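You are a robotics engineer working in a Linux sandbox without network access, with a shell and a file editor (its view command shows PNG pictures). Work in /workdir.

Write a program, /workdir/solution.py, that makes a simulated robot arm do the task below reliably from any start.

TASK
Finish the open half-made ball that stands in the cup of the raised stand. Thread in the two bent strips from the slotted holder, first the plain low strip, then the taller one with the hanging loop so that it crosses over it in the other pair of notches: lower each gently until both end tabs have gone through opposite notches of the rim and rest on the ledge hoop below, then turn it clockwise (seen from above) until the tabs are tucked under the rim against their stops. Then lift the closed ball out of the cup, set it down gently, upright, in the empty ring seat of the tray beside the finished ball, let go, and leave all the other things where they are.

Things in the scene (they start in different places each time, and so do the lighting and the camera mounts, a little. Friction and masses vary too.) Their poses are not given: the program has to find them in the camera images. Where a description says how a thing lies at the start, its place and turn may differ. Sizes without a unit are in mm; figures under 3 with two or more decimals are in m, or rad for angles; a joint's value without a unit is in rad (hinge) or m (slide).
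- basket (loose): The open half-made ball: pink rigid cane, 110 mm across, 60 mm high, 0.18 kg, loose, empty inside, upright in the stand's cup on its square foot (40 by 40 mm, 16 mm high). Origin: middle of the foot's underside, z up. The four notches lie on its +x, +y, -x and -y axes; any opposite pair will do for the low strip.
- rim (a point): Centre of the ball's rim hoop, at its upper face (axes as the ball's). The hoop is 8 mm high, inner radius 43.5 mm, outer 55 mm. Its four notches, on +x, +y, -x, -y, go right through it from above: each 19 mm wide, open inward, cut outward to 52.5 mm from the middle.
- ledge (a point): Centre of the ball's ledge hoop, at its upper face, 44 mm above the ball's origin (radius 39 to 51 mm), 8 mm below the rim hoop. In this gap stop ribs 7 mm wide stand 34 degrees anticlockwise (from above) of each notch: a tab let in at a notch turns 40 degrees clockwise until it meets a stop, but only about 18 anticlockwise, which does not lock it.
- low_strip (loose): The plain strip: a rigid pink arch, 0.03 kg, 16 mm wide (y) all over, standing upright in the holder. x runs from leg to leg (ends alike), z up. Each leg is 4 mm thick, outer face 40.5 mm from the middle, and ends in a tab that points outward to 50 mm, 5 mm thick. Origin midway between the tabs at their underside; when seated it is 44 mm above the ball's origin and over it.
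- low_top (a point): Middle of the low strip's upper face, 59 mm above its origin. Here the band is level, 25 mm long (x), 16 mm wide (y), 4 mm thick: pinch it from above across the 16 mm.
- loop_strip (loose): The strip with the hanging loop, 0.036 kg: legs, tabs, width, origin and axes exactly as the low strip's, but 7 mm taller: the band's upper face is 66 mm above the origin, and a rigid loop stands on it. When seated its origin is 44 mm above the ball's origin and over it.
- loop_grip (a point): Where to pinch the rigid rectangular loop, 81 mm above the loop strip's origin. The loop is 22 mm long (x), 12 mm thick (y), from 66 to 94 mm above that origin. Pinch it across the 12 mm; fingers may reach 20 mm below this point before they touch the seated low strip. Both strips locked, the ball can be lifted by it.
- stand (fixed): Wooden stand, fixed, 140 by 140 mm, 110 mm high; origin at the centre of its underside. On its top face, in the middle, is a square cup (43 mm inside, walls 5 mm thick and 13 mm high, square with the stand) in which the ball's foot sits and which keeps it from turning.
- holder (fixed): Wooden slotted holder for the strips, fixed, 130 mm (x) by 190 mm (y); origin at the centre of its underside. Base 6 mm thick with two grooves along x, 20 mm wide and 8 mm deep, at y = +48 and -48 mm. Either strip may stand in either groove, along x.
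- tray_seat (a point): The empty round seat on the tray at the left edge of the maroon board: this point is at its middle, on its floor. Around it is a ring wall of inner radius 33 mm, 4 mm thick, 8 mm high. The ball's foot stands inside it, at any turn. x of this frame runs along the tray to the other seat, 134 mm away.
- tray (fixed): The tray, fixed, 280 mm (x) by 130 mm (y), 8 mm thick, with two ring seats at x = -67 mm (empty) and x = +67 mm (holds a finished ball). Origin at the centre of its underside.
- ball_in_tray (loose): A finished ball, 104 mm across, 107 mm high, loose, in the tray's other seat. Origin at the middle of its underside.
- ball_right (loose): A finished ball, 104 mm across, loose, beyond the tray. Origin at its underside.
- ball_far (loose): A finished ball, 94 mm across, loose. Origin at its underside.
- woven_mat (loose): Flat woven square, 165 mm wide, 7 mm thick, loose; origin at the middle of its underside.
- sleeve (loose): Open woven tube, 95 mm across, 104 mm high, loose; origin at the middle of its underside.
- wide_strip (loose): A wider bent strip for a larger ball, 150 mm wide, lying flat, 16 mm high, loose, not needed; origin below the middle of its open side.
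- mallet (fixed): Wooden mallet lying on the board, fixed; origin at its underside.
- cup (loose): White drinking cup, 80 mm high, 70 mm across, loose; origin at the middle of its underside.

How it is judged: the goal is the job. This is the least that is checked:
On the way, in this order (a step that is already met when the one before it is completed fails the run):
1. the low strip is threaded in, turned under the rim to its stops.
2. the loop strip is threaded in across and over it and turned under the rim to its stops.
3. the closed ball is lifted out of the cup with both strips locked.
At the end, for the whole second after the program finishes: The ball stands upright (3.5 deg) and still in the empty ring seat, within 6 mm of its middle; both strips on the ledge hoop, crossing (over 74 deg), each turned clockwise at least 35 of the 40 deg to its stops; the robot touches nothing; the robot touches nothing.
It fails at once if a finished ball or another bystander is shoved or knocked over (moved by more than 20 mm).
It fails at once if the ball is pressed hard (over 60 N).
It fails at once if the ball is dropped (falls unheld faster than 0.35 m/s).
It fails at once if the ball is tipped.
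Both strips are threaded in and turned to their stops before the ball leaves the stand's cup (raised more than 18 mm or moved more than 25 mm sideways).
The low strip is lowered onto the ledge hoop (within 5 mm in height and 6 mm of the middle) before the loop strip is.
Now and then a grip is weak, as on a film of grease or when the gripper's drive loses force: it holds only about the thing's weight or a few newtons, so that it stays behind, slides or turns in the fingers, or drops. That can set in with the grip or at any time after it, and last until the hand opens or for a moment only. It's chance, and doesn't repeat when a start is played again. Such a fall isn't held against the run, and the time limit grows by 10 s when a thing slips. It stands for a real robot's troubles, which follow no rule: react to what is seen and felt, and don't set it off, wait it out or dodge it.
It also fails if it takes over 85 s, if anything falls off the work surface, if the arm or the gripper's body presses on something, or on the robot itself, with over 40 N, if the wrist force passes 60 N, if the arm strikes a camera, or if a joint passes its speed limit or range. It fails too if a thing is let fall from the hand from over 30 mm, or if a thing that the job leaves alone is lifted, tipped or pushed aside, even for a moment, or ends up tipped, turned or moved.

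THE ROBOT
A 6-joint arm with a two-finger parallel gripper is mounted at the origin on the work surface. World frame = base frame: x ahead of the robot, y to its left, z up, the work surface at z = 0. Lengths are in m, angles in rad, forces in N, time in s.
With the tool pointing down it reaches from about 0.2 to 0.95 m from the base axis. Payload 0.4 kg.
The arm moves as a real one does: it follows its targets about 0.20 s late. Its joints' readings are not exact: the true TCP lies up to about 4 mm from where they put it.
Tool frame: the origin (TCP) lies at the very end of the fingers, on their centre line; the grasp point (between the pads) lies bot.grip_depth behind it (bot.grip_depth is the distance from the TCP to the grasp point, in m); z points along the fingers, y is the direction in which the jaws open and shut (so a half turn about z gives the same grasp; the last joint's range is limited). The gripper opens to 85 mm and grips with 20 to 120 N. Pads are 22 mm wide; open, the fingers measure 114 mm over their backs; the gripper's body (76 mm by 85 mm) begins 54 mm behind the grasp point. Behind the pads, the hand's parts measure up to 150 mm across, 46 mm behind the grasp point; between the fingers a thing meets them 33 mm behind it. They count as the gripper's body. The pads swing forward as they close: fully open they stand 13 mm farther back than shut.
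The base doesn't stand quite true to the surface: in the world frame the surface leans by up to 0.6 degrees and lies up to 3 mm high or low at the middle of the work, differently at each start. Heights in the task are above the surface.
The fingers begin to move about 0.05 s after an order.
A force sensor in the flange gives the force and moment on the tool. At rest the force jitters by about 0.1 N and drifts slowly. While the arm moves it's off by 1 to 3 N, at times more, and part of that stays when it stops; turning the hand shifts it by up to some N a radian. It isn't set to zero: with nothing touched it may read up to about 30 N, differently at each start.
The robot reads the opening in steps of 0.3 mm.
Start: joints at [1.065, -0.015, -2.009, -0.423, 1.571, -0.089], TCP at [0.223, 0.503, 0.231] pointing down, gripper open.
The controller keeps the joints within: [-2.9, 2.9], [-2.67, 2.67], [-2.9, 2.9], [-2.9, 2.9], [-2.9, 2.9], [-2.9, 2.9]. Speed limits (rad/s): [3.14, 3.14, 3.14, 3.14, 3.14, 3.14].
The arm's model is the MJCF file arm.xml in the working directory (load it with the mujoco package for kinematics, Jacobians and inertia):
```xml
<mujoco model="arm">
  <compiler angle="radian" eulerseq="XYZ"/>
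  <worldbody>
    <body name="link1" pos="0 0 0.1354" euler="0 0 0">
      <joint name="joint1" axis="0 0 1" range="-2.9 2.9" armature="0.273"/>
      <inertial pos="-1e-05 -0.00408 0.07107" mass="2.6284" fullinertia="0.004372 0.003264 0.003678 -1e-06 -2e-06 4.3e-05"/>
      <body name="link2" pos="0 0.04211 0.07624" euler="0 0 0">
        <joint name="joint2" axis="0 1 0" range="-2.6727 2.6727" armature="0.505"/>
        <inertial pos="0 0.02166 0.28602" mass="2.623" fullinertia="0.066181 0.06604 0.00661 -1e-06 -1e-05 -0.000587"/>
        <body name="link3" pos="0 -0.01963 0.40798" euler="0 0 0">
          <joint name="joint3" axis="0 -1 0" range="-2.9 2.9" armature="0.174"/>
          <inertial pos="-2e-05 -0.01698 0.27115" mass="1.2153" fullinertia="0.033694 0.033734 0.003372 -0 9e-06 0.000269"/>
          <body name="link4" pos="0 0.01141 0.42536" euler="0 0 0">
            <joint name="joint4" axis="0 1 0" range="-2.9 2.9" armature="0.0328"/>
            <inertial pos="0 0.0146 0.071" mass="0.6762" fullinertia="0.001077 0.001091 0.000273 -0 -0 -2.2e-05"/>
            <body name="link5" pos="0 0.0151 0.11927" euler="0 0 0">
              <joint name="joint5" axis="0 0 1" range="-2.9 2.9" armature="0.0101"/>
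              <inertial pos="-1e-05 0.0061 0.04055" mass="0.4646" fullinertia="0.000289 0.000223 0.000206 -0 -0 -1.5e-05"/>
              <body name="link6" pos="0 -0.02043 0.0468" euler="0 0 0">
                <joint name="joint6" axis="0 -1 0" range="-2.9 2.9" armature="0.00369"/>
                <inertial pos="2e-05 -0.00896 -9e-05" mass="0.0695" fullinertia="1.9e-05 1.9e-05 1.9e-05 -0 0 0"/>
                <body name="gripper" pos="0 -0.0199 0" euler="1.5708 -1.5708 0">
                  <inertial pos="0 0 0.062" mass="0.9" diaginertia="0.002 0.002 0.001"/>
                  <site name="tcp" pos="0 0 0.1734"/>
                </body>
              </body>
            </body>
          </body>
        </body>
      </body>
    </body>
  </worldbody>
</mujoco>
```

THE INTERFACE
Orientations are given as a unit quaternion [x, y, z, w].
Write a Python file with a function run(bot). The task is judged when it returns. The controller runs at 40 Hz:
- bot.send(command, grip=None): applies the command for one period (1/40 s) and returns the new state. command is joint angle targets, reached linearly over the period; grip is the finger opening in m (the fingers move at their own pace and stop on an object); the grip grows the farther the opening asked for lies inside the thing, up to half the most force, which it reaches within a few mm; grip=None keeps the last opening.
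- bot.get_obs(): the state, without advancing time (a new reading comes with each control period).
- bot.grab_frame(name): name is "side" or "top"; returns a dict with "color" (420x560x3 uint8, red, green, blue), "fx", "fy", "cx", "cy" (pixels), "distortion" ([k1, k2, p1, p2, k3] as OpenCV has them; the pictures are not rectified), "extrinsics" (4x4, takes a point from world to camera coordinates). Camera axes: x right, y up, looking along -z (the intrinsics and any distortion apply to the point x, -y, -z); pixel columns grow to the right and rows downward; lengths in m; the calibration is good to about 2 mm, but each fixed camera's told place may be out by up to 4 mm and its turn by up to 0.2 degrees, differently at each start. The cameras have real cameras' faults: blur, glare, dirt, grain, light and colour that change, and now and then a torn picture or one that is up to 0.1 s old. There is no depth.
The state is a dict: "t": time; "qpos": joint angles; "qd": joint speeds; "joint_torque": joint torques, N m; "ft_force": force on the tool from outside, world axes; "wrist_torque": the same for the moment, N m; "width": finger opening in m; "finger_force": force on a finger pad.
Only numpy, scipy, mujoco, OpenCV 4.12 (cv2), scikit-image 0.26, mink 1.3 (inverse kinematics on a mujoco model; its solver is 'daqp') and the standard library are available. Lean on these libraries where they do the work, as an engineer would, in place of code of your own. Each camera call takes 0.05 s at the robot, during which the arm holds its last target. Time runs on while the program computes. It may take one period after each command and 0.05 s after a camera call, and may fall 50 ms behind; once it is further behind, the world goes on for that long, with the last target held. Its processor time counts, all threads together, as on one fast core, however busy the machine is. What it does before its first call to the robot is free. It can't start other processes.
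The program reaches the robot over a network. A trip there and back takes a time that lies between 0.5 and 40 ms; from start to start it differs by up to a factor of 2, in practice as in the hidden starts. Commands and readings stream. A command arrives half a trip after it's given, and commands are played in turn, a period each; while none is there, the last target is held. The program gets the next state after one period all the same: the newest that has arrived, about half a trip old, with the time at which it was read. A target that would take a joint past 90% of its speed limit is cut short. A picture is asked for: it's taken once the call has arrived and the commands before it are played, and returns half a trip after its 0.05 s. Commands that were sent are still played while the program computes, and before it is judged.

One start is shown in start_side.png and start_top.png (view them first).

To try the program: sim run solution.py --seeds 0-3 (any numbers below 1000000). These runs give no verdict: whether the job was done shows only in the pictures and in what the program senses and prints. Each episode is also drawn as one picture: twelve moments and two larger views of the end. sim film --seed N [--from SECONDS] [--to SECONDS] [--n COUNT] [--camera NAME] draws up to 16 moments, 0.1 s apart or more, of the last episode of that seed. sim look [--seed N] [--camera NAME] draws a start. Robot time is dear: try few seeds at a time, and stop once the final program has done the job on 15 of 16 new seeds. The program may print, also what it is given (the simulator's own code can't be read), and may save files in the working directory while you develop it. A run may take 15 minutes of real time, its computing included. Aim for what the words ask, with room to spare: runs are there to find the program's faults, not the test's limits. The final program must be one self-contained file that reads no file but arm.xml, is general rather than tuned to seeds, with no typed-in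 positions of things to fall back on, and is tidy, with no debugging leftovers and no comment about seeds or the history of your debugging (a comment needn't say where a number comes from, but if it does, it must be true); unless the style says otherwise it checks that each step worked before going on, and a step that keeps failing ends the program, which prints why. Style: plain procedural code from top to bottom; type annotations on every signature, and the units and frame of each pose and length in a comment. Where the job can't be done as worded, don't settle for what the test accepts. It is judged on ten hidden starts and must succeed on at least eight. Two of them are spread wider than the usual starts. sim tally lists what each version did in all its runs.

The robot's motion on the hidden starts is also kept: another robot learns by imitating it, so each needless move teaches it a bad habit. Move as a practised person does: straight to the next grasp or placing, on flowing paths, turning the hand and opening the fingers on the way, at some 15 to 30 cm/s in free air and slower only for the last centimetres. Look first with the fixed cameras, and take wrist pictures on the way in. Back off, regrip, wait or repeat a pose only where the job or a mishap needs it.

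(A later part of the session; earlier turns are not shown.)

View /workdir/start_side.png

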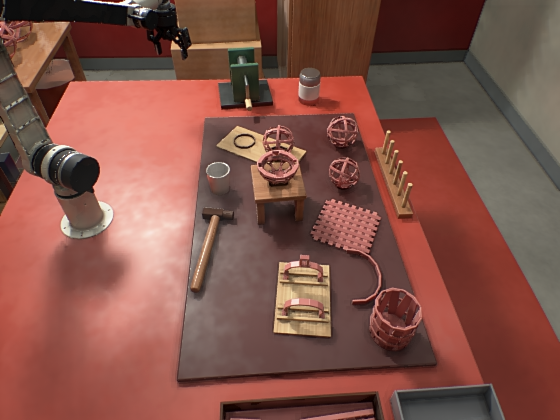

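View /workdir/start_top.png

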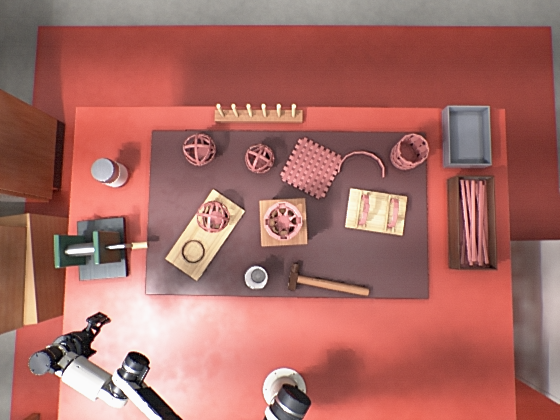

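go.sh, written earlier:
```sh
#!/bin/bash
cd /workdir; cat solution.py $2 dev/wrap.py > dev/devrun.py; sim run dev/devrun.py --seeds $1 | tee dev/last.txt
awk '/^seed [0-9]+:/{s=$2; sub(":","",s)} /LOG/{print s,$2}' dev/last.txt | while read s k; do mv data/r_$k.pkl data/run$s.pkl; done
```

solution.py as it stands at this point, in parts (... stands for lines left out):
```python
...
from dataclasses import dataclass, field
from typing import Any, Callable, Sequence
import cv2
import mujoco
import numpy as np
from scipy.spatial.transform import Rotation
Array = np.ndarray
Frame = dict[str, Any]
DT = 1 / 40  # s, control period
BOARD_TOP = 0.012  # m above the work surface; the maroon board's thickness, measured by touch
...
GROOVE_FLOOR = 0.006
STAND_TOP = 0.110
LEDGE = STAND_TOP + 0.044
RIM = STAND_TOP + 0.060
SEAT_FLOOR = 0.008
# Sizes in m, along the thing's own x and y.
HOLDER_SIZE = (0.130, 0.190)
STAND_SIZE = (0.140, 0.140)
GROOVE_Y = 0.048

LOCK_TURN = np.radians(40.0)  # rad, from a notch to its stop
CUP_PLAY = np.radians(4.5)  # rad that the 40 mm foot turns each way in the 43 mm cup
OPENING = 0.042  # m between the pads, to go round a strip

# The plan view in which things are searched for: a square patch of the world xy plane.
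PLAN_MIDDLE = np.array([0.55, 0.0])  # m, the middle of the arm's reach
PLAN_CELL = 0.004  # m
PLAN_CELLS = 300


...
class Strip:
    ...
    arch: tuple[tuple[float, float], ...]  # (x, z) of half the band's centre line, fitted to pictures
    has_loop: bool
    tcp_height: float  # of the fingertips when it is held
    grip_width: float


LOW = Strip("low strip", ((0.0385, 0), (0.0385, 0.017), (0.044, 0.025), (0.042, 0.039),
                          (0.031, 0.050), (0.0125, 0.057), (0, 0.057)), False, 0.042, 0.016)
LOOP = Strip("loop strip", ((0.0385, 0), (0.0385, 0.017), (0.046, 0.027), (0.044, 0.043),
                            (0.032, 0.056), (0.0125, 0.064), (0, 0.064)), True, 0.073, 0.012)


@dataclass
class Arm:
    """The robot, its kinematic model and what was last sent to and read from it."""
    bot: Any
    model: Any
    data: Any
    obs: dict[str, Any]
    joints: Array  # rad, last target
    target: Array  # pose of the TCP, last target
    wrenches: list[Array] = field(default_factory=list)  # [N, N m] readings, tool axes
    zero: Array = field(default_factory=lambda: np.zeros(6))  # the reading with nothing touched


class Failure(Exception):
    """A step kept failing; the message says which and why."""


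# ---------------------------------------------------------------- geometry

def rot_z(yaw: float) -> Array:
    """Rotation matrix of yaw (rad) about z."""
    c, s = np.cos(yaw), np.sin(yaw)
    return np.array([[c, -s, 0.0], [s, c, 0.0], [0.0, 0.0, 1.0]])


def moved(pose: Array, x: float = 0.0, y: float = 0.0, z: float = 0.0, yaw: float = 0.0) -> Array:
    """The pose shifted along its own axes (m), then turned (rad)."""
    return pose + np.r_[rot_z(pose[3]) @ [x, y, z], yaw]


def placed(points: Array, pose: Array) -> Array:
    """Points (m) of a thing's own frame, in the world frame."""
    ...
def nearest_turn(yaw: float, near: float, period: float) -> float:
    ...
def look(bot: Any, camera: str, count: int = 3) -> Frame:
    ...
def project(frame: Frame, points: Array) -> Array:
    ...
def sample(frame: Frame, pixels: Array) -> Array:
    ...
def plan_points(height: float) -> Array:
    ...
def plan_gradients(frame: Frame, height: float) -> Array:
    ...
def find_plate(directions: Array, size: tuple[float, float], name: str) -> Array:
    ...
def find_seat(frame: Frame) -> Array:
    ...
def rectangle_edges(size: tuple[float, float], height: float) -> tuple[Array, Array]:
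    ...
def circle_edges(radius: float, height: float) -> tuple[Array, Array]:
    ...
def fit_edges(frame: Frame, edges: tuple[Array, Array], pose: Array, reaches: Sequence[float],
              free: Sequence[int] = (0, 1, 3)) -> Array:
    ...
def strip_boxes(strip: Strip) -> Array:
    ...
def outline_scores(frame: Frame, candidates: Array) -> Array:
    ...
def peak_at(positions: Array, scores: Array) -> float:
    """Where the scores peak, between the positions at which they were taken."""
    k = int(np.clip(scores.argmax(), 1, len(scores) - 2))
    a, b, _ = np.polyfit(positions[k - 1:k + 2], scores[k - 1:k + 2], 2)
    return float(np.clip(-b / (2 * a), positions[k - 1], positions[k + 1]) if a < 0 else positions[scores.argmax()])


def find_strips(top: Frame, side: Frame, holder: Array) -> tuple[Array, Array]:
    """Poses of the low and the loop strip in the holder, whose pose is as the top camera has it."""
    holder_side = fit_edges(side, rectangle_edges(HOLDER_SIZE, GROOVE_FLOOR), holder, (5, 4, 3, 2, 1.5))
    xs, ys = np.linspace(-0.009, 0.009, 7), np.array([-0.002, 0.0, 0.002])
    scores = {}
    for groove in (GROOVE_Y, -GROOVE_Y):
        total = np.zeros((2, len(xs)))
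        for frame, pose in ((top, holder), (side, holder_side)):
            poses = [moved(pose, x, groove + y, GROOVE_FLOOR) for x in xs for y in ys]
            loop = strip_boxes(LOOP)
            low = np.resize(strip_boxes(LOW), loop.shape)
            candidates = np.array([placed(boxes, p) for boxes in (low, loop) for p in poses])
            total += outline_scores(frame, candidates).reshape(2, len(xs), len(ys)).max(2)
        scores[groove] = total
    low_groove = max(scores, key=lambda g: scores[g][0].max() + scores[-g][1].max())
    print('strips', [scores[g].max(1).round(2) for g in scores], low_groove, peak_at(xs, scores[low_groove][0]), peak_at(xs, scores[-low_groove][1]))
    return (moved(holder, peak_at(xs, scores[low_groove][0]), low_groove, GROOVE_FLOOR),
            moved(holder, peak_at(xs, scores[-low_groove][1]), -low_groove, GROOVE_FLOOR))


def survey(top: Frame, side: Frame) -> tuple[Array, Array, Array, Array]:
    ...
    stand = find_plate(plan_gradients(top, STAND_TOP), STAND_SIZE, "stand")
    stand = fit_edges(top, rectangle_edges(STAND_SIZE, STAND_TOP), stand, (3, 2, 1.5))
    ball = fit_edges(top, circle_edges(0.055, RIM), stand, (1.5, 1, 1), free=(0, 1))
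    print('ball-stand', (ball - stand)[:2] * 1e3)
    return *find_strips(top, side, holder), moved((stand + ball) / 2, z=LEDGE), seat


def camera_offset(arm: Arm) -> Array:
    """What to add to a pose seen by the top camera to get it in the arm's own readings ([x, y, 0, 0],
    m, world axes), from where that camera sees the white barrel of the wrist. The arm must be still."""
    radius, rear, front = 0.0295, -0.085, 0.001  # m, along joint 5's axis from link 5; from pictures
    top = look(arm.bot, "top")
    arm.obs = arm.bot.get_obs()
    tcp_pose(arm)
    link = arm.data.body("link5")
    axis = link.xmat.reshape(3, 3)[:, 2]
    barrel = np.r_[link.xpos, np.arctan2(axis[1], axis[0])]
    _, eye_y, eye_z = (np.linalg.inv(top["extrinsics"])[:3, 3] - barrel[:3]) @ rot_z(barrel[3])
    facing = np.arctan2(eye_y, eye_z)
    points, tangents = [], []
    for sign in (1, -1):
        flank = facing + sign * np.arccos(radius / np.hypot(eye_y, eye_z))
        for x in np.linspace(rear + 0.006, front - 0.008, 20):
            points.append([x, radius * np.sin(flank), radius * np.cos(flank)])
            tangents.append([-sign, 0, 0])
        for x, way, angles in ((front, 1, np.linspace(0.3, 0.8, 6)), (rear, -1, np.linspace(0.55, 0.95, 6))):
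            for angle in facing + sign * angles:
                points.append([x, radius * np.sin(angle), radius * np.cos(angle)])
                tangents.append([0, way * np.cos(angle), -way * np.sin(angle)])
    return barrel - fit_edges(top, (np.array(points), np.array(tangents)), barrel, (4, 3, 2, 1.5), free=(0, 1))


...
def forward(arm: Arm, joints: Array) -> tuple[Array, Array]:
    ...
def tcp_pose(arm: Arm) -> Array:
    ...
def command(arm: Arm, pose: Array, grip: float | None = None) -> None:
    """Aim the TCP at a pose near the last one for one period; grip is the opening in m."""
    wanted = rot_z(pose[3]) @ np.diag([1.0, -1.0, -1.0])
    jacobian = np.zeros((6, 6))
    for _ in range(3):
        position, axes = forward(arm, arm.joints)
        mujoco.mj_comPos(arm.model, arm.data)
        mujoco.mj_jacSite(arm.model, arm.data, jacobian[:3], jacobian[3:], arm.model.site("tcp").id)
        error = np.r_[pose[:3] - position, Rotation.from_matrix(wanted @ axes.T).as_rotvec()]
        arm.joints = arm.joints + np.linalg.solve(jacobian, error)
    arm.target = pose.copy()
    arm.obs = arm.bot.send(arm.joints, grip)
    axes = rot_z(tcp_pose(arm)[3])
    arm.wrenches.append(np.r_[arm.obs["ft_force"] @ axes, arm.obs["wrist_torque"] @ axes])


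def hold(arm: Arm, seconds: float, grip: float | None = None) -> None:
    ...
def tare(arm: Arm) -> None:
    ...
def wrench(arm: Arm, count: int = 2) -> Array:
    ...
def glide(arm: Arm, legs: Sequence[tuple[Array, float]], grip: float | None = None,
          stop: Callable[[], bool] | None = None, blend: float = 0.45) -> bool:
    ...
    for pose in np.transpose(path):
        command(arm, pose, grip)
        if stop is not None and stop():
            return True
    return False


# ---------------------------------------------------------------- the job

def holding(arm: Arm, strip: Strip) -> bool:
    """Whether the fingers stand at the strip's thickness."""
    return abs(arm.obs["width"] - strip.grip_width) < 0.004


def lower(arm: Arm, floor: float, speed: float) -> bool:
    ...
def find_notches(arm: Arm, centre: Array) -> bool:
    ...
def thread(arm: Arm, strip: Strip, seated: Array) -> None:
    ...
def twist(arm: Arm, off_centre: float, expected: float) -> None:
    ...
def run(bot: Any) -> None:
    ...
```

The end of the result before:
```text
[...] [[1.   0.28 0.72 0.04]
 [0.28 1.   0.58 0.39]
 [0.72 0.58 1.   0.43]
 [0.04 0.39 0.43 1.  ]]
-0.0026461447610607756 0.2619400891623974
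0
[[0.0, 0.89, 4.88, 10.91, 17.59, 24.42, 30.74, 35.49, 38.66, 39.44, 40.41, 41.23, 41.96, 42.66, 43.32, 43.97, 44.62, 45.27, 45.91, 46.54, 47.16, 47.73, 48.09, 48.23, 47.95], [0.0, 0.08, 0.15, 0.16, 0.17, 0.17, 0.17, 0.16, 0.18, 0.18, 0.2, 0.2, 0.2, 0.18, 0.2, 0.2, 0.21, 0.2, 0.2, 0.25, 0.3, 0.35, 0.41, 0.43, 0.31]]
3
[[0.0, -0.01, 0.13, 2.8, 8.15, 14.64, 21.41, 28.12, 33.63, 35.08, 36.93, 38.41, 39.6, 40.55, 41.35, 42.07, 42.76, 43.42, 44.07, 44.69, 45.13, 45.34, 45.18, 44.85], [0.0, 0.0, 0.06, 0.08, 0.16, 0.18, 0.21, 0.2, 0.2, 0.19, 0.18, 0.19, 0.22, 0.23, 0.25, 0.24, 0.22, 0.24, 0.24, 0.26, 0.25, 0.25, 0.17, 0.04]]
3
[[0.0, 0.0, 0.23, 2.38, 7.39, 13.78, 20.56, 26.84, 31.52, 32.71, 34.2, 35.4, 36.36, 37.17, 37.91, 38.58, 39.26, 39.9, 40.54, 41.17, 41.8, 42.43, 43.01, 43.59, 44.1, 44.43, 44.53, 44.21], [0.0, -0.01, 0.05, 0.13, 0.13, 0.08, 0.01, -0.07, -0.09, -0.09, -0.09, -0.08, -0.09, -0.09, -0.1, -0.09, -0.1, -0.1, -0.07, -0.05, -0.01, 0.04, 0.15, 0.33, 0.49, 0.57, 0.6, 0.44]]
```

```bash
cd /workdir; python - <<'E'
s=open('solution.py').read()
# ---- records
s=s.replace('(0, 0.057)), False, 0.042, 0.016)','(0, 0.057)), False, 0.038, 0.016)').replace('True, 0.073, 0.012)','True, 0.072, 0.012)')
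s=s.replace('''OPENING = 0.042  # m between the pads, to go round a strip
''','''OPENING = 0.038  # m between the pads, to go round a strip
FIRM_GRIP = 35.0  # N on a pad; a sound grip gives about 60
TOUCH = 2.0  # N upward on the tool
STOP_TORQUE = 0.35  # N m about the vertical
ATTEMPTS = 4

# Where to try next when the tabs land on the rim: (along, across) the strip in m, and its turn in rad.
TAPS = ((0, 0.0025, 0), (0, -0.0025, 0), (0.0035, 0, 0), (0.0035, 0.0025, 0), (0.0035, -0.0025, 0),
        (0, 0.005, 0), (0, -0.005, 0), (-0.0035, 0, 0), (-0.0035, 0.0025, 0), (-0.0035, -0.0025, 0),
        (0, 0, 0.045), (0, 0, -0.045))
''')
s=s.replace('''# the reading with nothing touched
''','''# the reading with nothing touched
    gripping: bool = False
    slipped: bool = False  # the grip has been weak at some time since the fingers closed


@dataclass
class Scene:
    """Where things are, as the top camera has them (poses; the seat as world xy in m)."""
    holder: Array
    holder_from_side: Array  # the same pose as the side camera has it
    strips: dict[Strip, Array]
    ledge: Array  # centre of the ledge hoop's upper face, turned as the ball is
    seat: Array
    holder_offset: Array | None = None  # see camera_offset; measured at the holder
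    stand_offset: Array | None = None  # and at the stand
''')
a=s.index('def find_strips'); b=s.index('def camera_offset')
s=s[:a]+'''def groove_scores(frame: Frame, middle: Array, xs: Array, strips: Sequence[Strip]) -> Array:
    """Outline scores [strip, x] of strips standing at xs (m) along the groove through the pose middle."""
    ys = (-0.002, 0.0, 0.002)
    shapes = [np.resize(strip_boxes(strip), strip_boxes(LOOP).shape) for strip in strips]
    candidates = np.array([placed(boxes, moved(middle, x, y)) for boxes in shapes for x in xs for y in ys])
    return outline_scores(frame, candidates).reshape(len(strips), len(xs), len(ys)).max(2)


def survey(top: Frame, side: Frame) -> Scene:
    """Find the seat, the holder, the stand and the strips."""
    seat = find_seat(top)
    directions = plan_gradients(top, GROOVE_FLOOR)
    directions[np.linalg.norm(plan_points(0)[..., :2] - seat, axis=-1) < 0.12] = 0  # the tray is wooden too
    holder_edges = rectangle_edges(HOLDER_SIZE, GROOVE_FLOOR / 2)
    holder = fit_edges(top, holder_edges, find_plate(directions, HOLDER_SIZE, "holder"), (3, 2, 1.5))
    holder_from_side = fit_edges(side, holder_edges, holder, (5, 4, 3, 2, 1.5))
    stand = find_plate(plan_gradients(top, STAND_TOP), STAND_SIZE, "stand")
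    stand = fit_edges(top, rectangle_edges(STAND_SIZE, STAND_TOP), stand, (3, 2, 1.5))

    xs = np.linspace(-0.009, 0.009, 7)
    scores = {y: groove_scores(top, moved(holder, 0, y, GROOVE_FLOOR), xs, (LOW, LOOP)) ** 2
              + groove_scores(side, moved(holder_from_side, 0, y, GROOVE_FLOOR), xs, (LOW, LOOP)) ** 2
              for y in (GROOVE_Y, -GROOVE_Y)}
    low_y = max(scores, key=lambda y: scores[y][0].max() + scores[-y][1].max())
    strips = {LOW: moved(holder, peak_at(xs, scores[low_y][0]), low_y, GROOVE_FLOOR),
              LOOP: moved(holder, peak_at(xs, scores[-low_y][1]), -low_y, GROOVE_FLOOR)}
    return Scene(holder, holder_from_side, strips, moved(stand, z=LEDGE), seat)


def find_again(arm: Arm, scene: Scene, strip: Strip) -> None:
    """Update where along its groove the strip stands, from the side camera."""
    y = ((scene.strips[strip] - scene.holder)[:3] @ rot_z(scene.holder[3]))[1]
    xs = np.linspace(-0.036, 0.036, 25)
    scores = groove_scores(look(arm.bot, "side"), moved(scene.holder_from_side, 0, y, GROOVE_FLOOR), xs, [strip])[0]
    print('again', scores.round(2), peak_at(xs, scores))
    scene.strips[strip] = moved(scene.holder, peak_at(xs, scores), y, GROOVE_FLOOR)


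'''+s[b:]
s=s.replace('''    axes = rot_z(tcp_pose(arm)[3])
''','''    arm.slipped |= arm.gripping and arm.obs["finger_force"] < FIRM_GRIP
    axes = rot_z(tcp_pose(arm)[3])
''')
a=s.index('# ---------------------------------------------------------------- the job')
s=s[:a]+'''def settle(arm: Arm, within: float = 0.001) -> None:
    """Let the arm, which lags, come within this distance (m) of its target; half a second at most."""
    for _ in range(20):
        if np.linalg.norm((tcp_pose(arm) - arm.target)[:3]) < within:
            return
        command(arm, arm.target)


def lower(arm: Arm, goal: Array, speed: float, force: float = TOUCH, heed_slip: bool = True) -> bool:
    """Go down (m/s) to a TCP pose, making up any sideways difference first. True on a touch (N)."""
    while arm.target[2] > goal[2] and not (heed_slip and arm.slipped):
        step = np.clip(goal - arm.target, -np.array([0.03, 0.03, speed, 0.3]) * DT, np.array([0.03, 0.03, 0, 0.3]) * DT)
        command(arm, arm.target + step)
        if wrench(arm)[2] > force:
            return True
    return False


def close_fingers(arm: Arm) -> bool:
    """Grip; True if something is held firmly."""
    for _ in range(20):
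        command(arm, arm.target, 0.0)
        if arm.obs["finger_force"] > FIRM_GRIP:
            break
    arm.gripping, arm.slipped = True, False
    hold(arm, 0.05)
    return holding(arm) and not arm.slipped


def open_fingers(arm: Arm, opening: float = OPENING) -> None:
    """Let go, to an opening in m."""
    arm.gripping, arm.slipped = False, False
    hold(arm, 0.2, opening)


def holding(arm: Arm) -> bool:
    """Whether there is something between the closed fingers."""
    return 0.007 < arm.obs["width"] < 0.022


# ---------------------------------------------------------------- the job

def gate(scene: Scene, far: Array, near: Array, height: float) -> Array:
    """The TCP pose, at this height (m), on the straight way from far to near (poses) after which
    the way stays clear of the stand; near lies at the holder."""
    line = np.linspace(far, near, 50)
    beside = np.linalg.norm(line[:, :2] - scene.ledge[:2], axis=1) < 0.13
    beside |= np.linalg.norm(line[:, :2] - near[:2], axis=1) > 0.22
    pose = line[np.flatnonzero(beside)[-1]]
    return np.r_[pose[:2], height, pose[3]]


def headroom(scene: Scene, strip: Strip) -> float:
    """World height (m) that clears the ball as it is before this strip goes in."""
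    return scene.ledge[2] + (0.080 if strip.has_loop else 0.045)


def grasp_pose(scene: Scene, strip: Strip) -> Array:
    """The TCP pose that holds the strip where it stands in the holder."""
    pose = moved(scene.strips[strip], z=strip.tcp_height)
    return pose if scene.holder_offset is None else pose + scene.holder_offset


def reach_for(arm: Arm, scene: Scene, strip: Strip) -> None:
    """Bring the open fingers round the strip in the holder."""
    grasp, height = grasp_pose(scene, strip), max(arm.target[2], headroom(scene, strip))
    start = np.r_[arm.target[:2], height, arm.target[3]]
    legs = [(start, 0.15), (gate(scene, start, grasp, height), 0.28), (moved(grasp, z=0.075), 0.25)]
    tare(arm)
    if scene.holder_offset is None:
        glide(arm, legs + [(moved(grasp, z=0.03), 0.15)], OPENING)
        settle(arm, 0.003)
        scene.holder_offset = camera_offset(arm)
        legs, grasp = [(moved(grasp_pose(scene, strip), z=0.015), 0.08)], grasp_pose(scene, strip)
    if glide(arm, legs + [(grasp, 0.1)], OPENING, stop=lambda: wrench(arm)[2] > 10, blend=0.35):
        raise Failure(f"the hand met something on its way to the {strip.name}")
    settle(arm)


def pick(arm: Arm, strip: Strip, pose: Array) -> None:
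    """Close on the strip with the TCP at this pose, afresh if the grip is weak."""
    for _ in range(ATTEMPTS):
        if np.linalg.norm(pose - arm.target) > 1e-4:
            glide(arm, [(pose, 0.08)], blend=0.2)
            settle(arm)
        if close_fingers(arm):
            return
        open_fingers(arm)
    raise Failure(f"no firm grip on the {strip.name}")


def notch_yaw(scene: Scene, strip: Strip, near: float) -> float:
    """The hand's yaw (rad) over the strip's notches that is closest to near and leaves the last
    joint room for the locking turn."""
    bearing = np.arctan2(scene.ledge[1], scene.ledge[0])
    yaws = scene.ledge[3] + (np.pi * (np.arange(-3, 3) + 0.5) if strip.has_loop else np.pi / 2 * np.arange(-6, 6))
    return float(min(yaws[(yaws > bearing - 1.7) & (yaws < bearing + 2.7)], key=lambda yaw: abs(yaw - near)))


def carry_to_ball(arm: Arm, scene: Scene, strip: Strip) -> bool:
    """Take the held strip to just above its notches; False if it slips or touches on the way."""
    yaw = notch_yaw(scene, strip, arm.target[3])
    scene.ledge[3] = yaw - np.pi / 2 if strip.has_loop else yaw
    offset = scene.holder_offset if scene.stand_offset is None else scene.stand_offset
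    hover = np.r_[scene.ledge[:3], yaw] + offset + [0, 0, strip.tcp_height + 0.027, 0]
    over = np.r_[hover[:2], headroom(scene, strip) + strip.tcp_height, yaw]
    tare(arm)
    legs = [(moved(arm.target, z=0.015), 0.1), (moved(arm.target, z=0.11), 0.25),
            (gate(scene, over, arm.target, over[2]), 0.25), (over, 0.22), (hover, 0.1)]
    if glide(arm, legs, stop=lambda: arm.slipped or wrench(arm, 4)[2] > 6):
        return False
    if scene.stand_offset is None:
        settle(arm, 0.002)
        scene.stand_offset = camera_offset(arm)
    settle(arm, 0.002)
    return not arm.slipped


def thread(arm: Arm, scene: Scene, strip: Strip) -> bool:
    """Lower the strip through its notches onto the ledge, trying beside the spot if it lands on the rim."""
    seated = np.r_[scene.ledge[:3], arm.target[3]] + scene.stand_offset + [0, 0, strip.tcp_height, 0]
    goal, taps = seated, None
    tare(arm)
    while True:
        touched = lower(arm, moved(goal, z=-0.008), 0.018)
        height = tcp_pose(arm)[2] - seated[2]
        print('touch', touched, round(height * 1e3, 1), ((goal - seated)[:3] @ rot_z(seated[3]) * 1e3)[:2].round(1), wrench(arm).round(2), arm.obs['t'])
        if arm.slipped:
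            return height < 0.009
        if not touched or height < 0.007:
            return touched
        if taps is None:
            along, across = contact_side(arm)
            taps = [moved(seated, along * x, across * y, yaw=yaw) for x, y, yaw in TAPS]
        if not taps:
            return False
        goal = taps.pop(0)
        clear = max(height, 0.015) + 0.004
        glide(arm, [(np.r_[arm.target[:2], seated[2] + clear, arm.target[3]], 0.06), (moved(goal, z=clear), 0.03)], blend=0.15)
        settle(arm)
        hold(arm, 0.1)
        tare(arm)


def contact_side(arm: Arm) -> tuple[float, float]:
    """Which way (signs along and across the strip) to move tabs that press on the rim: away from
    where the force's line of action meets them."""
    glide(arm, [(np.r_[arm.target[:2], tcp_pose(arm)[2] - 0.0015, arm.target[3]], 0.05)], blend=0.05)
    hold(arm, 0.2)
    fx, fy, fz, mx, my, _ = wrench(arm, 8)
    print('side', wrench(arm, 8).round(3))
    depth = 0.21  # m from the force sensor down to the tabs
    return float(np.copysign(1, my + depth * fx)), float(np.copysign(1, depth * fy - mx))


def twist(arm: Arm, locked: float) -> bool:
    """Turn the seated strip clockwise until its stops are felt, which should be near the yaw locked (rad)."""
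    height, rate = tcp_pose(arm)[2] + 0.002, 0.0
    while arm.target[3] > locked - np.radians(12) and not arm.slipped:
        rate = min(rate + 3.0 * DT, 0.9, max(0.17, 4.0 * (arm.target[3] - locked)))
        command(arm, arm.target + [0, 0, min(height - arm.target[2], 0.03 * DT), -rate * DT])
        if wrench(arm)[5] > STOP_TORQUE:
            yaw = tcp_pose(arm)[3]
            print('twist', np.degrees(locked - yaw).round(1), wrench(arm).round(2), arm.obs['t'])
            glide(arm, [(np.r_[arm.target[:3], yaw + 0.01], 0.03)], blend=0.1)
            return yaw < locked + np.radians(3) and not arm.slipped
    return False


def lock(arm: Arm, scene: Scene, strip: Strip, locked: float) -> bool:
    """Turn the strip, which is through its notches, to its stops; a weak grip is renewed on the spot."""
    for _ in range(ATTEMPTS):
        if arm.slipped:
            print(f"weak grip on the {strip.name} in the ball: gripping it again")
            open_fingers(arm, strip.grip_width + 0.012)
            pick(arm, strip, np.r_[arm.target[:2], scene.ledge[2] + strip.tcp_height, tcp_pose(arm)[3]])
        if twist(arm, locked):
            return True
        if not arm.slipped:
            break
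    return False


def put_back(arm: Arm, scene: Scene, strip: Strip) -> None:
    """Stand the strip, whose place in the fingers is in doubt, in its groove again and look for it there."""
    grasp, here = grasp_pose(scene, strip), arm.target
    legs = [(moved(grasp, z=0.03), 0.15)] if here[2] > grasp[2] + 0.03 else []
    if np.linalg.norm((here - grasp)[:2]) > 0.01:
        legs.insert(0, (np.r_[grasp[:2], min(here[2], grasp[2] + 0.125), grasp[3]], 0.2))
    if np.linalg.norm(here[:2] - scene.ledge[:2]) < 0.13:
        over = np.r_[here[:2], headroom(scene, strip) + strip.tcp_height + 0.015, here[3]]
        legs = [(over, 0.1), (gate(scene, over, grasp, over[2]), 0.2)] + legs
    if legs:
        glide(arm, legs, stop=lambda: not holding(arm))
    settle(arm, 0.002)
    tare(arm)
    while holding(arm) and arm.target[2] > grasp[2]:
        if lower(arm, np.r_[grasp[:2], max(grasp[2], arm.target[2] - 0.001), grasp[3]], 0.04, 3.0, heed_slip=False):
            break
    if holding(arm):
        glide(arm, [(np.r_[grasp[:2], tcp_pose(arm)[2], grasp[3]], 0.05)], blend=0.1)
        open_fingers(arm, strip.grip_width + 0.005)  # the pads guide it as it settles
    elif np.linalg.norm((arm.target - grasp)[:2]) > 0.02:
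        raise Failure(f"the {strip.name} fell from the hand")
    open_fingers(arm)
    find_again(arm, scene, strip)


def fit_strip(arm: Arm, scene: Scene, strip: Strip) -> float:
    """Take the strip from the holder and lock it in the ball. Returns the hand's yaw (rad) at the stops."""
    reach_for(arm, scene, strip)
    play = 0.0 if strip.has_loop else CUP_PLAY
    for _ in range(ATTEMPTS):
        pick(arm, strip, grasp_pose(scene, strip))
        if carry_to_ball(arm, scene, strip):
            locked = arm.target[3] - LOCK_TURN - play
            if thread(arm, scene, strip):
                if not arm.slipped:
                    scene.ledge[2] = tcp_pose(arm)[2] - strip.tcp_height
                done = lock(arm, scene, strip, locked)
                scene.ledge[3] -= play  # the turn drags the ball round as far as the cup allows
                play = 0.0
                if done:
                    return locked
        print(f"the {strip.name} slipped or would not go in: taking it afresh from the holder")
        put_back(arm, scene, strip)
    raise Failure(f"the {strip.name} would not lock in the ball")


def deliver(arm: Arm, scene: Scene, locked: float) -> None:
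    """Lift the closed ball by the held loop and set it in the seat; locked is the hand's yaw (rad) at the stops."""
    for _ in range(ATTEMPTS):
        start = arm.target
        down = start + np.r_[scene.seat - scene.ledge[:2], SEAT_FLOOR - STAND_TOP, 0]
        up = moved(start, z=0.04)
        legs = [(moved(start, z=0.012), 0.05), (up, 0.12), (np.r_[down[:2], up[2:]], 0.2),
                (moved(down, z=0.04), 0.18), (moved(down, z=0.018), 0.08)]
        over_cup = lambda: np.linalg.norm((arm.target - start)[:2]) < 0.01
        if not glide(arm, legs, stop=lambda: not holding(arm) or arm.slipped and over_cup()):
            break
        if not over_cup():
            raise Failure("the ball fell from the hand")
        print("weak grip on the ball: setting it back in the cup")
        glide(arm, [(start, 0.05)], blend=0.15, stop=lambda: not holding(arm))
        settle(arm, 0.002)
        if not lock(arm, scene, LOOP, locked):
            raise Failure("the loop strip is not at its stops any more")
    else:
        raise Failure("the ball would not lift")
    settle(arm, 0.002)
    print('carry', wrench(arm, 5).round(2), arm.obs['width'], camera_offset(arm) * 1e3)
    tare(arm)
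    touched = lower(arm, moved(down, z=-0.012), 0.02, 3.5, heed_slip=False)
    print('down', touched, ((tcp_pose(arm) - down) * 1e3).round(1), wrench(arm).round(2), arm.slipped)
    glide(arm, [(np.r_[arm.target[:2], tcp_pose(arm)[2], arm.target[3]], 0.05)], blend=0.1)
    open_fingers(arm)
    glide(arm, [(moved(arm.target, z=0.06), 0.15)])


def run(bot: Any) -> None:
    cv2.setNumThreads(1)
    model = mujoco.MjModel.from_xml_path("arm.xml")
    data = mujoco.MjData(model)
    obs = bot.get_obs()
    arm = Arm(bot, model, data, obs, np.array(obs["qpos"]), np.zeros(4))
    arm.target = tcp_pose(arm)
    try:
        scene = survey(look(bot, "top"), look(bot, "side"))
        print('survey', scene.strips[LOW], scene.ledge, scene.seat)
        hold(arm, DT)
        fit_strip(arm, scene, LOW)
        print('offs', scene.holder_offset * 1e3, scene.stand_offset * 1e3)
        open_fingers(arm)
        locked = fit_strip(arm, scene, LOOP)
        deliver(arm, scene, locked)
        print("done: the closed ball stands in the seat")
    except Failure as failure:
        print(f"gave up: {failure}")
'''
open('solution.py','w').write(s)
w=open('dev/wrap.py').read()
w=w.replace("    key=","""    ev=[]; prev=0
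    for l in b.log:
        if l['grip'] is not None: g=l['grip']
        ff=l['finger_force']
        st=0 if g>0 else (1 if ff>35 else (2 if prev else 0))
        if st!=prev: ev.append('%s@%.2f'%(['open','GRIP','WEAK'][st],l['t']))
        if st==2 and l['width']<.005 and ev[-1][:4]!='LOST': ev.append('LOST@%.2f'%l['t'])
        prev=st
    print(' '.join(ev))
    key=""").replace("ev=[]; prev=0","ev=[]; prev=0; g=1")
open('dev/wrap.py','w').write(w)
E
dev/go.sh 0-7 | grep -v drawn
```

```text
seed 0: ran (33.23 s, 0.32 s of it while the program computed)
  peaks (forces smoothed over 0.04 s; joint_speed as a share of its limit): {'wrist_N': 17.05, 'joint_speed': 0.48}
  printed:
    survey [ 0.4772 -0.2673  0.018  -0.2362] [ 0.5823  0.0254  0.166  -0.8868] [0.421 0.287]
    touch True 17.5 [0. 0.] [-0.05 -0.65  2.86 -0.1   0.08  0.  ] 9.85
    side [-1.249 -2.02   6.722 -0.307  0.297  0.002]
    touch True 2.0 [ 0.  -2.5] [-0.72 -0.49  2.39 -0.07  0.07  0.01] 12.425
    twist 3.7 [-5.9  -4.32  5.22 -0.22  0.22  0.39] 14.45
    offs [-1.0447 -3.0293  0.      0.    ] [-1.7367 -1.0307  0.      0.    ]
    touch True 0.5 [0. 0.] [-1.15  0.71  3.4   0.21  0.22  0.  ] 23.55
    twist 3.1 [-4.06  5.52 -1.11  0.19  0.12  0.38] 25.4
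    carry [-4.18  5.51 -2.54  0.21  0.14  0.06] 0.010642 [-2.0486 -1.5585  0.      0.    ]
    down True [ 1.4 -0.1 -0.8  2.6] [ 0.18 -1.1   5.8  -0.19  0.24  0.01] False
    done: the closed ball stands in the seat
    GRIP@6.05 open@14.62 GRIP@18.32 open@30.68
    LOG 169539
seed 1: ran (31.96 s, 0.2 s of it while the program computed)
  peaks (forces smoothed over 0.04 s; joint_speed as a share of its limit): {'wrist_N': 16.51, 'joint_speed': 0.35}
  printed:
    survey [ 0.5556 -0.3333  0.018   0.2242] [ 0.5323  0.1423  0.166  -0.9226] [0.425  0.3375]
    touch True 0.0 [0. 0.] [-1.26  0.79  3.35  0.14  0.25 -0.  ] 11.8833
    twist 3.9 [ 8.69 -2.96 -2.7   0.01 -0.11  0.35] 13.9083
    offs [ 7.6774 -6.6901  0.      0.    ] [ 5.9252 -4.1801  0.      0.    ]
    touch True 0.1 [0. 0.] [-0.09 -0.78  3.48 -0.23  0.13  0.  ] 22.7583
    twist 3.0 [ 0.97  9.89 -2.23  0.79  0.4   0.41] 24.5833
    carry [ 2.49  7.05 -2.01  0.04 -0.02  0.12] 0.010642 [ 7.3492 -3.6551  0.      0.    ]
    down True [ 0.9  0.5 -1.4  2.9] [ 0.5  -1.54  5.67 -0.27 -0.21  0.02] False
    done: the closed ball stands in the seat
    GRIP@6.42 open@14.08 GRIP@17.63 open@29.47
    LOG 22007
seed 2: ran (29.98 s, 0.23 s of it while the program computed)
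  peaks (forces smoothed over 0.04 s; joint_speed as a share of its limit): {'wrist_N': 16.45, 'joint_speed': 0.51}
  printed:
    survey [ 0.5858 -0.1657  0.018  -0.2465] [ 0.5444  0.0071  0.166  -0.517 ] [0.423  0.3145]
    touch True 1.4 [0. 0.] [-0.33 -0.54  2.88 -0.08  0.15 -0.01] 10.225
    twist 3.5 [ 3.93  0.61 -0.51 -0.42  0.14  0.36] 12.2
    offs [ 0.2143 -0.1105  0.      0.    ] [-1.1551  0.167   0.      0.    ]
    touch True 0.7 [0. 0.] [-0.74  0.98  3.24  0.31  0.15  0.02] 20.25
    twist 3.1 [ 1.97 -4.06 -1.07  0.14 -0.    0.37] 22.1
    carry [ 1.29 -3.95 -1.59  0.03  0.01  0.03] 0.010642 [-1.616 -0.687  0.     0.   ]
    down True [ 1.   0.4 -0.2  1.8] [-1.71 -0.64  6.47 -0.18  0.51  0.01] False
    done: the closed ball stands in the seat
    GRIP@5.96 open@12.38 GRIP@15.55 open@27.49
    LOG 302460
seed 3: ran (33.19 s, 0.29 s of it while the program computed)
  peaks (forces smoothed over 0.04 s; joint_speed as a share of its limit): {'wrist_N': 11.88, 'joint_speed': 0.31}
  printed:
    survey [ 0.4752 -0.3451  0.018  -0.2084] [ 0.5236  0.0725  0.166  -1.498 ] [0.4295 0.297 ]
    the low strip slipped or would not go in: taking it afresh from the holder
    again [0.09 0.08 0.07 0.06 0.06 0.07 0.09 0.11 0.14 0.21 0.32 0.48 0.57 0.53 0.42 0.32 0.26 0.25 0.26 0.26 0.25 0.23 0.21 0.21 0.21] 0.0005440264885547089
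    touch True 1.6 [0. 0.] [-1.02 -0.2   3.87  0.    0.18  0.01] 13.3417
    twist 3.9 [ 0.35  5.88 -1.41  0.19 -0.11  0.39] 15.3667
    offs [1.7026 0.3835 0.     0.    ] [-0.4172  1.3048  0.      0.    ]
    touch True 0.2 [0. 0.] [ 0.14  0.55  2.55  0.15  0.02 -0.01] 23.7917
    twist 3.4 [ 5.29 -0.37 -1.98 -0.21 -0.28  0.4 ] 25.6667
    carry [ 4.47  0.66 -2.56  0.01 -0.07  0.01] 0.010642 [0.156 1.514 0.    0.   ]
    down True [ 0.4  0.9 -2.4  2.4] [-0.47 -0.47  3.5   0.02 -0.    0.  ] False
    done: the closed ball stands in the seat
    GRIP@6.22 WEAK@6.47 GRIP@6.94 open@7.09 GRIP@8.27 open@15.54 GRIP@18.92 open@30.67
    LOG 46638
seed 4: ran (34.29 s, 0.36 s of it while the program computed)
  peaks (forces smoothed over 0.04 s; joint_speed as a share of its limit): {'wrist_N': 15.41, 'joint_speed': 0.33}
  printed:
    survey [ 0.4853 -0.3753  0.018   0.2283] [ 0.6338  0.0783  0.166  -0.8357] [0.402 0.297]
    touch True 13.9 [0. 0.] [-0.42  0.68  2.59  0.13  0.14 -0.  ] 11.225
    side [-1.206  1.554  6.117  0.331  0.327  0.001]
    touch True -1.4 [ 0.  -2.5] [-0.91  0.57  2.79  0.15  0.18  0.  ] 13.875
    twist 3.5 [ -5.14 -11.72  -0.98  -0.45   0.15   0.35] 15.85
    offs [ 4.7734 -5.2543  0.      0.    ] [ 3.1446 -0.3293  0.      0.    ]
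    touch True 0.6 [0. 0.] [-0.74 -0.    2.06 -0.1   0.07 -0.01] 24.725
    twist 2.9 [ 9.84 -1.72 -0.92  0.64 -0.2   0.39] 26.525
    carry [ 9.83 -4.21 -1.78 -0.13 -0.3   0.1 ] 0.010955000000000001 [ 1.8001 -1.3019  0.      0.    ]
    down True [ 0.7  0.4 -1.4  3.1] [ 0.94 -1.11  4.33 -0.29 -0.2   0.01] False
    done: the closed ball stands in the seat
    GRIP@6.50 open@16.02 GRIP@19.60 open@31.82
    LOG 44875
seed 5: ran (31.54 s, 0.21 s of it while the program computed)
  peaks (forces smoothed over 0.04 s; joint_speed as a share of its limit): {'wrist_N': 20.09, 'joint_speed': 0.62}
  printed:
    survey [ 0.4772 -0.3432  0.018   0.2276] [ 0.5601  0.0367  0.166  -0.5549] [0.4945 0.3355]
    touch True 3.3 [0. 0.] [-0.24 -0.26  2.63 -0.09  0.11 -0.02] 11.1917
    twist 7.1 [ 6.68 20.81 -5.67  1.62 -0.37  0.39] 13.5417
    offs [ 3.8615 -3.9167  0.      0.    ] [ 0.9615 -0.2703  0.      0.    ]
    touch True -0.4 [0. 0.] [-0.54  1.27  3.9   0.31  0.21  0.01] 21.9167
    twist 4.2 [16.6  -5.58 -2.49 -0.38 -0.99  0.39] 23.8917
    carry [16.74 -5.53 -2.91 -0.34 -0.99 -0.41] 0.010642 [1.6305 1.0841 0.     0.    ]
    down True [ 1.1 -0.1  1.   2.6] [-0.86 -0.21  4.09 -0.03  0.    0.01] False
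    done: the closed ball stands in the seat
    GRIP@6.27 open@13.72 GRIP@17.04 open@29.06
    LOG 106756
seed 6: ran (30.73 s, 0.23 s of it while the program computed)
  peaks (forces smoothed over 0.04 s; joint_speed as a share of its limit): {'wrist_N': 20.01, 'joint_speed': 0.6}
  printed:
    survey [ 0.5101 -0.2236  0.018   0.871 ] [ 0.528  -0.0055  0.166  -1.4334] [0.435  0.3535]
    touch True 0.6 [0. 0.] [-1.57  0.02  3.4   0.05  0.27  0.  ] 10.425
    twist 4.2 [-10.43 -11.01  -1.89   0.01   0.35   0.39] 12.475
    offs [4.1171 1.3822 0.     0.    ] [ 2.7759 -0.0007  0.      0.    ]
    touch True 0.4 [0. 0.] [-0.81  1.34  3.95  0.32 -0.05  0.02] 20.6
    twist 4.9 [-10.83   8.12  -3.85  -0.08   0.06   0.42] 22.65
    carry [-11.87   9.21  -3.03   0.26   0.35  -0.52] 0.010642 [3.5763 1.3754 0.     0.    ]
    down True [ 0.7  0.4 -0.7 -0. ] [-0.7  -0.44  4.87  0.    0.04 -0.  ] False
    done: the closed ball stands in the seat
    GRIP@6.04 open@12.65 GRIP@15.85 open@28.24
    LOG 259563
seed 7: ran (30.02 s, 0.28 s of it while the program computed)
  peaks (forces smoothed over 0.04 s; joint_speed as a share of its limit): {'wrist_N': 14.08, 'joint_speed': 0.54}
  printed:
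    survey [ 0.4849 -0.2358  0.018   0.0158] [ 0.582   0.0708  0.166  -0.1903] [0.4185 0.3105]
    touch True 3.4 [0. 0.] [-1.14  0.09  2.65 -0.05  0.22  0.  ] 10.475
    twist 3.9 [ 9.91  6.14  6.   -0.36 -0.07  0.38] 12.525
    offs [ 0.9438 -0.6439  0.      0.    ] [1.142  1.0541 0.     0.    ]
    touch True -0.7 [0. 0.] [-0.39  1.1   3.08  0.22  0.07  0.01] 20.425
    twist 3.8 [ 8.46 -8.36 -0.8   0.04 -0.23  0.39] 22.35
    carry [ 8.1  -9.05 -2.26 -0.22 -0.2  -0.17] 0.010642 [0.2642 2.965  0.     0.    ]
    down True [ 0.9  0.4 -1.1  1.2] [-0.47 -0.51  4.63 -0.01  0.23  0.  ] False
    done: the closed ball stands in the seat
    GRIP@5.83 open@12.70 GRIP@15.80 open@27.50
    LOG 96366
8 run
```

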